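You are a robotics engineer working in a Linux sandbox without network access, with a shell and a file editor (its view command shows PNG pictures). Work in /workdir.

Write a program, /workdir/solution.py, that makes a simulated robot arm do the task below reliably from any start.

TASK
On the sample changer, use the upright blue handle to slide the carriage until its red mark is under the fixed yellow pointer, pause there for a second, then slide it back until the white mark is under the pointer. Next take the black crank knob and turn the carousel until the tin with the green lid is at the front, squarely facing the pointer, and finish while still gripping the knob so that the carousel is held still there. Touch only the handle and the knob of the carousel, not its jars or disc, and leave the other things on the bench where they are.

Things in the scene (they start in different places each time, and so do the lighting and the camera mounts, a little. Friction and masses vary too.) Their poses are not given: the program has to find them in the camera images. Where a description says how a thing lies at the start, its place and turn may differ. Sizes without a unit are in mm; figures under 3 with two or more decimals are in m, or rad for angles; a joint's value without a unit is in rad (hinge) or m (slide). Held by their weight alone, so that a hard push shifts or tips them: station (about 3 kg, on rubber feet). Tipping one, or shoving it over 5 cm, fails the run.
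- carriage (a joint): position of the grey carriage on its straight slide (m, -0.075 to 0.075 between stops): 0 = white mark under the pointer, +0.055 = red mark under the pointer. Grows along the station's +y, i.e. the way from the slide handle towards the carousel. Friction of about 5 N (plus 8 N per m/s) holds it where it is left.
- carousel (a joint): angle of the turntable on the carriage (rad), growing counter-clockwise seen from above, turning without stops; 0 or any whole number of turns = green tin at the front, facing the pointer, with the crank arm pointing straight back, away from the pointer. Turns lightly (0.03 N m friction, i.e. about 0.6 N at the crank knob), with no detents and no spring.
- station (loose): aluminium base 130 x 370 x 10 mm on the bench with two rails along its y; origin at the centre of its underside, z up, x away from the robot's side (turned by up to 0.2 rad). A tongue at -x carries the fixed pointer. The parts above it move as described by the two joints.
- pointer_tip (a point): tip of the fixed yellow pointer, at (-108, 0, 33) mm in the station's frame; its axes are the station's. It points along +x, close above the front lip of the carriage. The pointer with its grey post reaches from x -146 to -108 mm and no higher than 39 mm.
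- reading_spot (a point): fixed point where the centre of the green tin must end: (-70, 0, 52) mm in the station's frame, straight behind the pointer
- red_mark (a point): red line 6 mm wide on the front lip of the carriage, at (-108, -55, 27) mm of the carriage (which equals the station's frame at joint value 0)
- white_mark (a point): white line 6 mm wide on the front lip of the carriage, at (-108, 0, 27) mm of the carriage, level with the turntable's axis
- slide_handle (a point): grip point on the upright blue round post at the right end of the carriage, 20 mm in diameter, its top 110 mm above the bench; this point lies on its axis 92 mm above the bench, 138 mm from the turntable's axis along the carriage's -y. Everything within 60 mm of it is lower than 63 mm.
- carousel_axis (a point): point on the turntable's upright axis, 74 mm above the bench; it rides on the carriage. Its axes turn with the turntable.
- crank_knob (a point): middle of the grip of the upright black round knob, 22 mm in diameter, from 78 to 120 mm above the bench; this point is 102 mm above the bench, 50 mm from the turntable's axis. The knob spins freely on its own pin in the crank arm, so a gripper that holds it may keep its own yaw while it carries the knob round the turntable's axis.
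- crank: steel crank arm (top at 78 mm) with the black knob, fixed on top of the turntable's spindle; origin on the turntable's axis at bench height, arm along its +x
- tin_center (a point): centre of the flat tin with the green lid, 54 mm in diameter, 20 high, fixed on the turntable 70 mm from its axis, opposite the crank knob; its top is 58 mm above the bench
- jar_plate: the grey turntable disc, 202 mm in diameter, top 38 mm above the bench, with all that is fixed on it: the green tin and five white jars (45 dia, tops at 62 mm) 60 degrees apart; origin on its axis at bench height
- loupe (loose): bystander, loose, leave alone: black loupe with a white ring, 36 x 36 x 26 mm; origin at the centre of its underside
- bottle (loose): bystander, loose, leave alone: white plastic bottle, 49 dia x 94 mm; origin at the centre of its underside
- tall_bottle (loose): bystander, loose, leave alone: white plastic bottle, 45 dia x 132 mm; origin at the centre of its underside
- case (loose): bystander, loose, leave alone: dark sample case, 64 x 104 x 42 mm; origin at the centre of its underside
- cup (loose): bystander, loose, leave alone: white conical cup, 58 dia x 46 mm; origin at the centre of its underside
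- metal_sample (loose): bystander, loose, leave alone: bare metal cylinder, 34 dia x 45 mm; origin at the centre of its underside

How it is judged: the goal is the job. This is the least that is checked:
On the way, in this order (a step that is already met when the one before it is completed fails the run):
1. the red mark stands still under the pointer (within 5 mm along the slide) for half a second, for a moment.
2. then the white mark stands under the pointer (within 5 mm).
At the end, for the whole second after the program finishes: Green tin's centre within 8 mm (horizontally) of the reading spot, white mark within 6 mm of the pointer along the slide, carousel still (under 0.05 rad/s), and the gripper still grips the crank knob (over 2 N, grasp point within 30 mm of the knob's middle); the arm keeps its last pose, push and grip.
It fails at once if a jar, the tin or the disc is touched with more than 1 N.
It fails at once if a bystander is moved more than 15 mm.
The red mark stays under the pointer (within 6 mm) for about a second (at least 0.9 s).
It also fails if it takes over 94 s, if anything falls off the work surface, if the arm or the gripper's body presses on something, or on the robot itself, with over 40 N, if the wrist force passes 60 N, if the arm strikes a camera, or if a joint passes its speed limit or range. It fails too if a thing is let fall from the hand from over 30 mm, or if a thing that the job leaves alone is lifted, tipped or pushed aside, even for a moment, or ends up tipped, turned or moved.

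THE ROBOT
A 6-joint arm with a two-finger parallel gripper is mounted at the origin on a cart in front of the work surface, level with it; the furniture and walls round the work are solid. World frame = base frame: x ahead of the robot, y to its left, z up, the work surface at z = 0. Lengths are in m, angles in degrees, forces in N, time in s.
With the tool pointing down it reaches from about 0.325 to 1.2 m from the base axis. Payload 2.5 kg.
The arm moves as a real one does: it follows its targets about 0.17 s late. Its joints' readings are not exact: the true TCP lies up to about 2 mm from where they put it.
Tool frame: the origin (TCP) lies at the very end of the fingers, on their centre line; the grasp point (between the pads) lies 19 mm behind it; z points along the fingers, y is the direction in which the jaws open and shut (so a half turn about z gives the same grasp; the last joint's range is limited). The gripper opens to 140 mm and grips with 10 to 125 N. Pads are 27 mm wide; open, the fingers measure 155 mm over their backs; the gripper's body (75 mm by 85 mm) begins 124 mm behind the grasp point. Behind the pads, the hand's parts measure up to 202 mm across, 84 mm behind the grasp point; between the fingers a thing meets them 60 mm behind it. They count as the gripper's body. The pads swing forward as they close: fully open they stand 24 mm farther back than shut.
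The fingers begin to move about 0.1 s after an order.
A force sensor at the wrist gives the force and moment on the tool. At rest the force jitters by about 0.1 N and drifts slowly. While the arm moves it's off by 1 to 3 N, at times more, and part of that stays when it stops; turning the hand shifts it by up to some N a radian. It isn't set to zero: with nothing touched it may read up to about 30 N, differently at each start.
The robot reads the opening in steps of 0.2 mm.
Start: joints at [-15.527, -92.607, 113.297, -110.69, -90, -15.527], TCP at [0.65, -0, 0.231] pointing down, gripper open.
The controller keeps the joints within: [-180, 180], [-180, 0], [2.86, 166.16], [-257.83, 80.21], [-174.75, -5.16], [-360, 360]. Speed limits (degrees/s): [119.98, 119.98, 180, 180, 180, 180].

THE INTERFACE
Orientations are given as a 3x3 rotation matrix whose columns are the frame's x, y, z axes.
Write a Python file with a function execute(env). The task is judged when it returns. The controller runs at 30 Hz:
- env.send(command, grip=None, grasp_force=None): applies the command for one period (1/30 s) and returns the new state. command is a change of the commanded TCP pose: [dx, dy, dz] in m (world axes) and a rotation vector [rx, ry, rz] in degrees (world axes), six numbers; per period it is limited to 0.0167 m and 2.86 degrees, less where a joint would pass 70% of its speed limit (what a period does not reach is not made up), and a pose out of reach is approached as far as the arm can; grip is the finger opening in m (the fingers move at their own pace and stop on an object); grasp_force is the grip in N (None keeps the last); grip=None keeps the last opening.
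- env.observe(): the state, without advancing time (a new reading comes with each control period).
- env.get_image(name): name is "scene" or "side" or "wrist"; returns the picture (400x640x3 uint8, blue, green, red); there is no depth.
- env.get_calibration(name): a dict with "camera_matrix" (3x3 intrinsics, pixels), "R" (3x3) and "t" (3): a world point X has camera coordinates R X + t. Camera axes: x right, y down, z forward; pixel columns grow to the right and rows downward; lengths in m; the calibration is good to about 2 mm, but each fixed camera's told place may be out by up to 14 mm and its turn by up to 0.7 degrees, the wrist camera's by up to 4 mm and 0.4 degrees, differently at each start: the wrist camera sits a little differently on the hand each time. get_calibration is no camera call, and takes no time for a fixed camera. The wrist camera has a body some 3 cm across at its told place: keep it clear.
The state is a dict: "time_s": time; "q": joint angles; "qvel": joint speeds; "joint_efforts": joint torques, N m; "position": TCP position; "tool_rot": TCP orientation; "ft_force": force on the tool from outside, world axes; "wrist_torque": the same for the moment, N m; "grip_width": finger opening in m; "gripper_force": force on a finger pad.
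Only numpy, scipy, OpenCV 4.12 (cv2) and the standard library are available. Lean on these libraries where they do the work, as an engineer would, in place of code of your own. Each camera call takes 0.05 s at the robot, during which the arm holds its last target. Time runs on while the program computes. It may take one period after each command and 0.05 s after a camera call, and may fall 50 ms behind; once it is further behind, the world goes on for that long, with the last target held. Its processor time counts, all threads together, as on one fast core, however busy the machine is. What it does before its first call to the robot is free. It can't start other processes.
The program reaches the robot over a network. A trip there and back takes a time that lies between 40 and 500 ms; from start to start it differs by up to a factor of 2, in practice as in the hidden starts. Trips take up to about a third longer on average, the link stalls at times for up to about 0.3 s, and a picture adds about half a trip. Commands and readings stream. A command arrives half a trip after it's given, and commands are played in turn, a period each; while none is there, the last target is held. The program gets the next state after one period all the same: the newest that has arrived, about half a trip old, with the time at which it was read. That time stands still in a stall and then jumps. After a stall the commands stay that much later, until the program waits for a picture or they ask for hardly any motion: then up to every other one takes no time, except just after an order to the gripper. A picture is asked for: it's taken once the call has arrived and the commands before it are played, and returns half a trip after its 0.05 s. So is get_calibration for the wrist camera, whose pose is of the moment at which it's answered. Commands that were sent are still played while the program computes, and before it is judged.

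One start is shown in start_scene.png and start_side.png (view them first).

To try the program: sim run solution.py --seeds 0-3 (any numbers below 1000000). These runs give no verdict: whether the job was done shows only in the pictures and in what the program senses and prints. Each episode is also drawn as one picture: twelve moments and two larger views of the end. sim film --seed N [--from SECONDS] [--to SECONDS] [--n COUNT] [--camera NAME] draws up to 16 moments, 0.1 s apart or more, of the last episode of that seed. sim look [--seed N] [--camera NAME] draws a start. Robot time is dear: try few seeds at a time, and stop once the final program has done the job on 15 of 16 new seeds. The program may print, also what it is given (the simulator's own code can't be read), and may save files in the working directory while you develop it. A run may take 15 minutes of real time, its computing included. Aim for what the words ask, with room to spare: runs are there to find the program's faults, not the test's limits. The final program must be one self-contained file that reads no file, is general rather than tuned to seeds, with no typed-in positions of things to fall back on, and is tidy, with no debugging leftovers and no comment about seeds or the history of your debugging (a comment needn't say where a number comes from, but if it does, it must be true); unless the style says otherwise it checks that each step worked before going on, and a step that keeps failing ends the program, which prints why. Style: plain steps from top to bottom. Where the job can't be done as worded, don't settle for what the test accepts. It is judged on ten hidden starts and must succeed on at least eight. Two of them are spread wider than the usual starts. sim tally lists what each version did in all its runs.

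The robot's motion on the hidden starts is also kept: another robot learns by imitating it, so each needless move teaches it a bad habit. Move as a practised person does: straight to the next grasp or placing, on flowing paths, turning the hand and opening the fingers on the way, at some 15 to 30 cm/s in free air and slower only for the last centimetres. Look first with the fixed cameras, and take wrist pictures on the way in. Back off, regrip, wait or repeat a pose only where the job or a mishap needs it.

View /workdir/start_scene.png

View /workdir/start_side.png

```bash
cd /workdir; ls -la; sim --help; sim run --help; sim look --help; nproc
```

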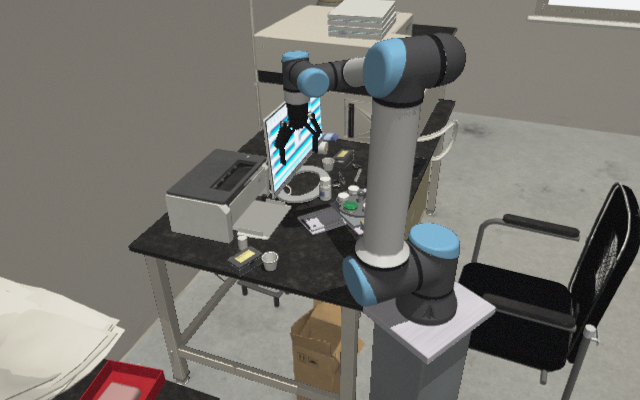

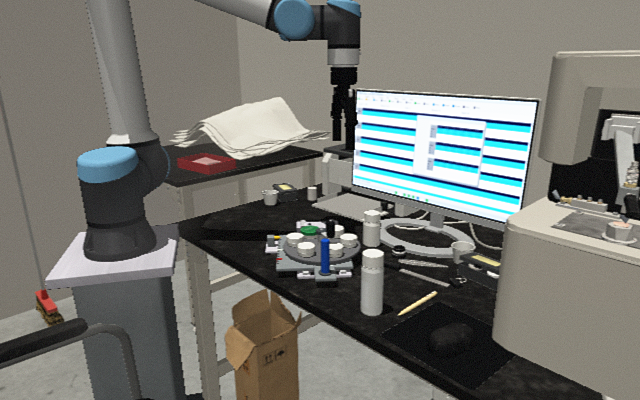

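```text
total 840
drwxr-xr-x  3 agent agent   4096 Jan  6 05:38 .
drwxr-xr-x 23 root  root    4096 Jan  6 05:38 ..
drwxr-xr-x  2 agent agent   4096 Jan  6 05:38 pics
-rw-r--r--  1 agent agent 385257 Jan  1  1970 start_scene.png
-rw-r--r--  1 agent agent 458397 Jan  1  1970 start_side.png
usage: sim [-h] {run,look,film,tally} ...

positional arguments:
  {run,look,film,tally}

options:
  -h, --help            show this help message and exit
usage: sim run [-h] [--seeds SEEDS] [--film] program

positional arguments:
  program

options:
  -h, --help     show this help message and exit
  --seeds SEEDS
  --film
usage: sim look [-h] [--seed SEED] [--camera CAMERA]

options:
  -h, --help       show this help message and exit
  --seed SEED
  --camera CAMERA
4
```

```bash
cd /workdir; ls -la . pics; sim tally; for s in 0 1 2 3; do sim look --seed $s --camera wrist;sim look --seed $s --camera side; done; sim look --seed 1; ls pics; python3 -c "import scipy,cv2;print(scipy.__version__)"
```

```text
.:
total 840
drwxr-xr-x  3 agent agent   4096 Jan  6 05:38 .
drwxr-xr-x 23 root  root    4096 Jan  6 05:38 ..
drwxr-xr-x  2 agent agent   4096 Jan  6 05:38 pics
-rw-r--r--  1 agent agent 385257 Jan  1  1970 start_scene.png
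-rw-r--r--  1 agent agent 458397 Jan  1  1970 start_side.png

pics:
total 8
drwxr-xr-x 2 agent agent 4096 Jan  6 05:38 .
drwxr-xr-x 3 agent agent 4096 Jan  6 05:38 ..
no runs yet
picture: /workdir/pics/look_1.png
picture: /workdir/pics/look_2.png
picture: /workdir/pics/look_3.png
picture: /workdir/pics/look_4.png
picture: /workdir/pics/look_5.png
picture: /workdir/pics/look_6.png
picture: /workdir/pics/look_7.png
picture: /workdir/pics/look_8.png
picture: /workdir/pics/look_9.png
look_1.png
look_2.png
look_3.png
look_4.png
look_5.png
look_6.png
look_7.png
look_8.png
look_9.png
1.16.1
```

```bash
cd /workdir; python3 -c "
import cv2,numpy as np
I=[cv2.imread(f'pics/look_{i}.png') for i in range(1,10)]
print([i.shape for i in I])
cv2.imwrite('m.png',np.vstack([np.hstack(I[k:k+2]) for k in (0,2,4,6)]))"
```

View /workdir/m.png

```text
[(400, 640, 3), (400, 640, 3), (400, 640, 3), (400, 640, 3), (400, 640, 3), (400, 640, 3), (400, 640, 3), (400, 640, 3), (400, 640, 3)]
```

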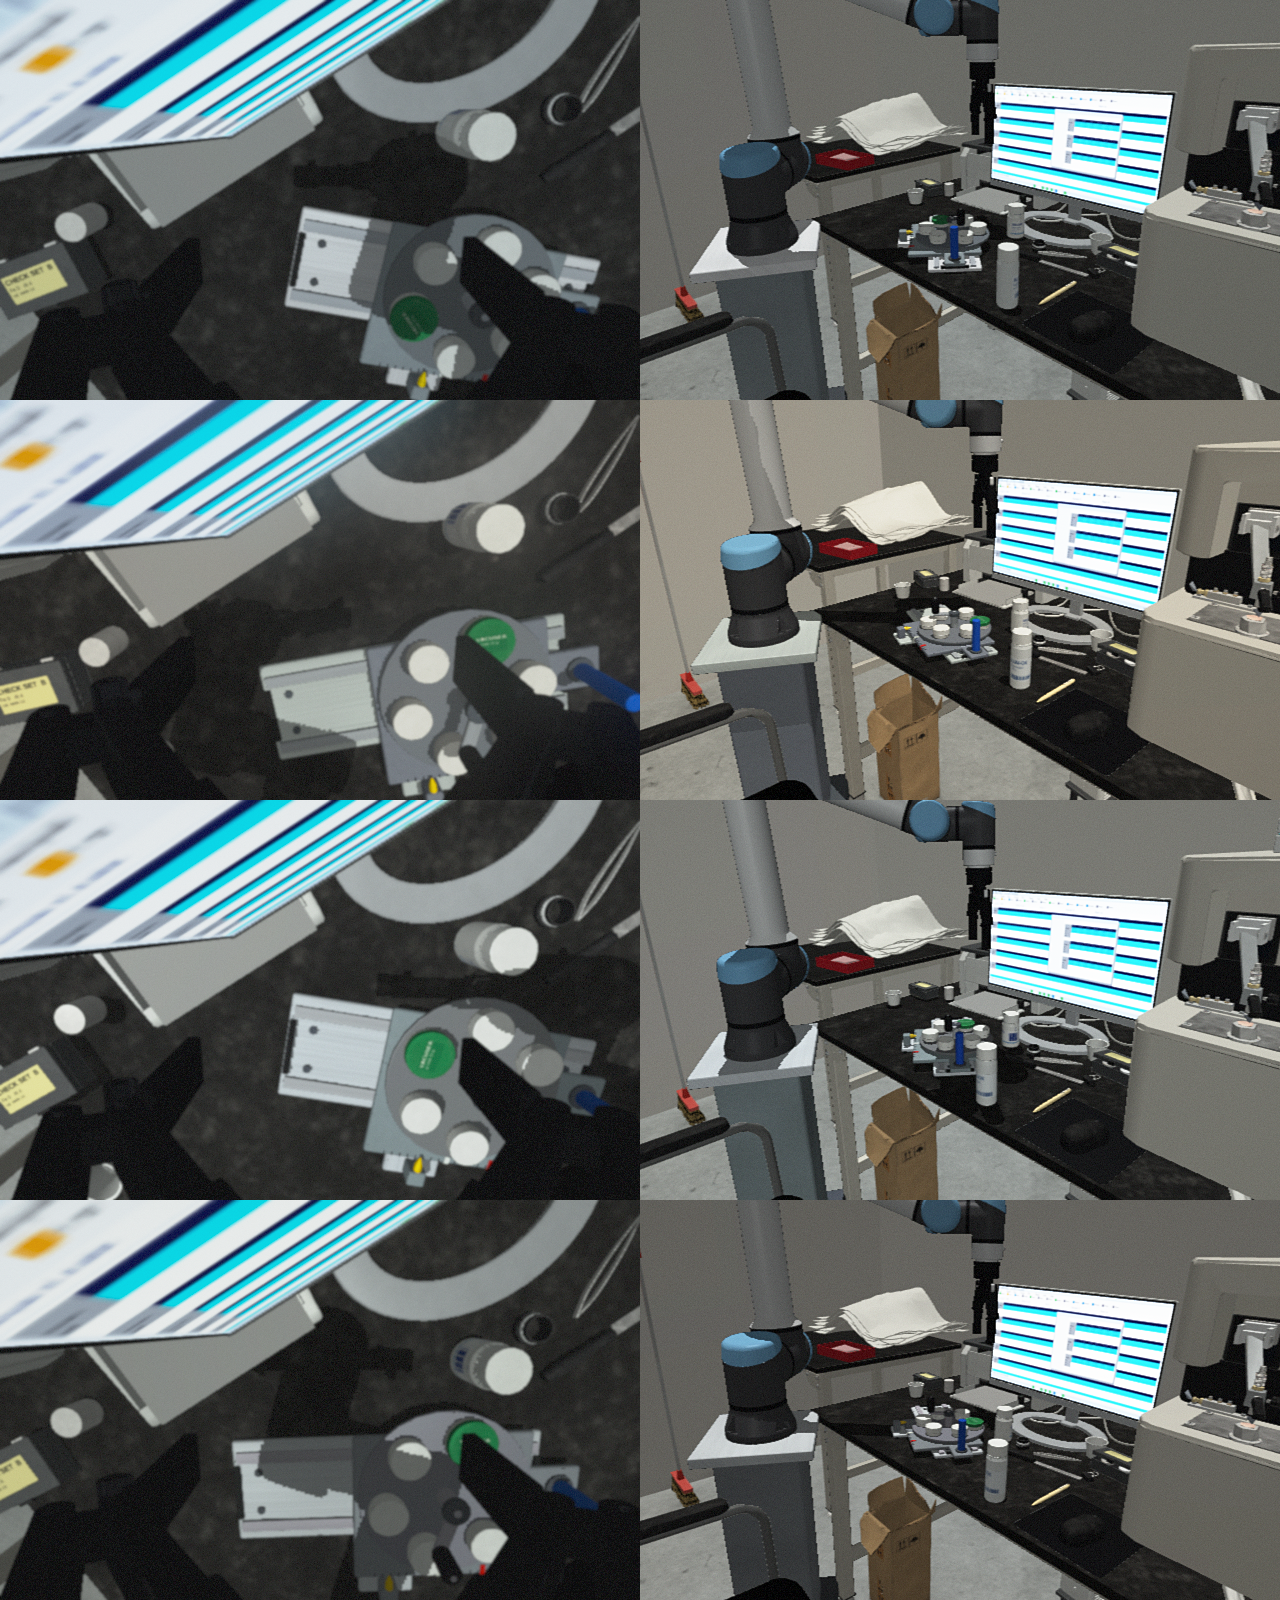

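```bash
cd /workdir; mkdir -p d; cat > p0.py <<'E'
import numpy as np,cv2,pickle,time
np.set_printoptions(precision=4,suppress=True)
def execute(env):
    s=env.observe();print(s)
    D={}
    for n in ("scene","side","wrist"):
        c=env.get_calibration(n);im=env.get_image(n);D[n]=(im,c)
        print(n,c,-np.array(c['R']).T@c['t'],env.observe()['time_s'])
    pickle.dump(D,open('d/start.pkl','wb'))
E
sim run p0.py --seeds 0
```

```text
seed 0: ran (2.38 s)
  peaks (forces smoothed over 0.04 s; joint_speed as a share of its limit): {'wrist_N': 0.03, 'joint_speed': 0.0}
  printed:
    {'time_s': 0.0, 'q': array([ -15.5283,  -92.6078,  113.2989, -110.6893,  -90.0003,  -15.5302]), 'qvel': array([ 0.0181, -0.0497, -0.0482, -0.0748, -0.0377,  0.0096]), 'joint_efforts': array([  0.0178, -40.1068, -44.707 ,  -4.2827,  -0.0136,   0.0084]), 'position': array([ 0.65  , -0.    ,  0.2312]), 'tool_rot': array([[ 1.,  0., -0.],
           [ 0., -1.,  0.],
           [-0., -0., -1.]]), 'ft_force': array([  3.8982,   7.5762, -12.6955]), 'wrist_torque': array([ 0.1427, -0.1003, -0.0152]), 'gripper_force': 0.0, 'grip_width': 0.13991900000000002}
    scene {'camera_matrix': array([[519.1439,   0.    , 325.6627],
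           [  0.    , 519.1439, 202.2552],
           [  0.    ,   0.    ,   1.    ]]), 'R': array([[-0.6628, -0.7484, -0.0248],
           [-0.3983,  0.3805, -0.8346],
           [ 0.634 , -0.5433, -0.5503]]), 't': array([0.2908, 0.2974, 1.634 ])} [-0.7249  0.9922  1.1546] 0.2167
    side {'camera_matrix': array([[449.5241,   0.    , 314.9197],
           [  0.    , 449.5241, 200.5193],
           [  0.    ,   0.    ,   1.    ]]), 'R': array([[ 0.9718, -0.234 , -0.0281],
           [-0.0995, -0.2994, -0.9489],
           [ 0.2136,  0.925 , -0.3142]]), 't': array([-0.5421,  0.118 ,  1.281 ])} [ 0.2649 -1.2764  0.4993] 0.525
    wrist {'camera_matrix': array([[392.0268,   0.    , 317.039 ],
           [  0.    , 392.0268, 201.6674],
           [  0.    ,   0.    ,   1.    ]]), 'R': array([[ 0.0001, -1.    ,  0.0002],
           [-0.9727, -0.    ,  0.232 ],
           [-0.232 , -0.0002, -0.9727]]), 't': array([0.0061, 0.6027, 0.6119])} [0.7282 0.0062 0.4554] 1.0
1 run
```

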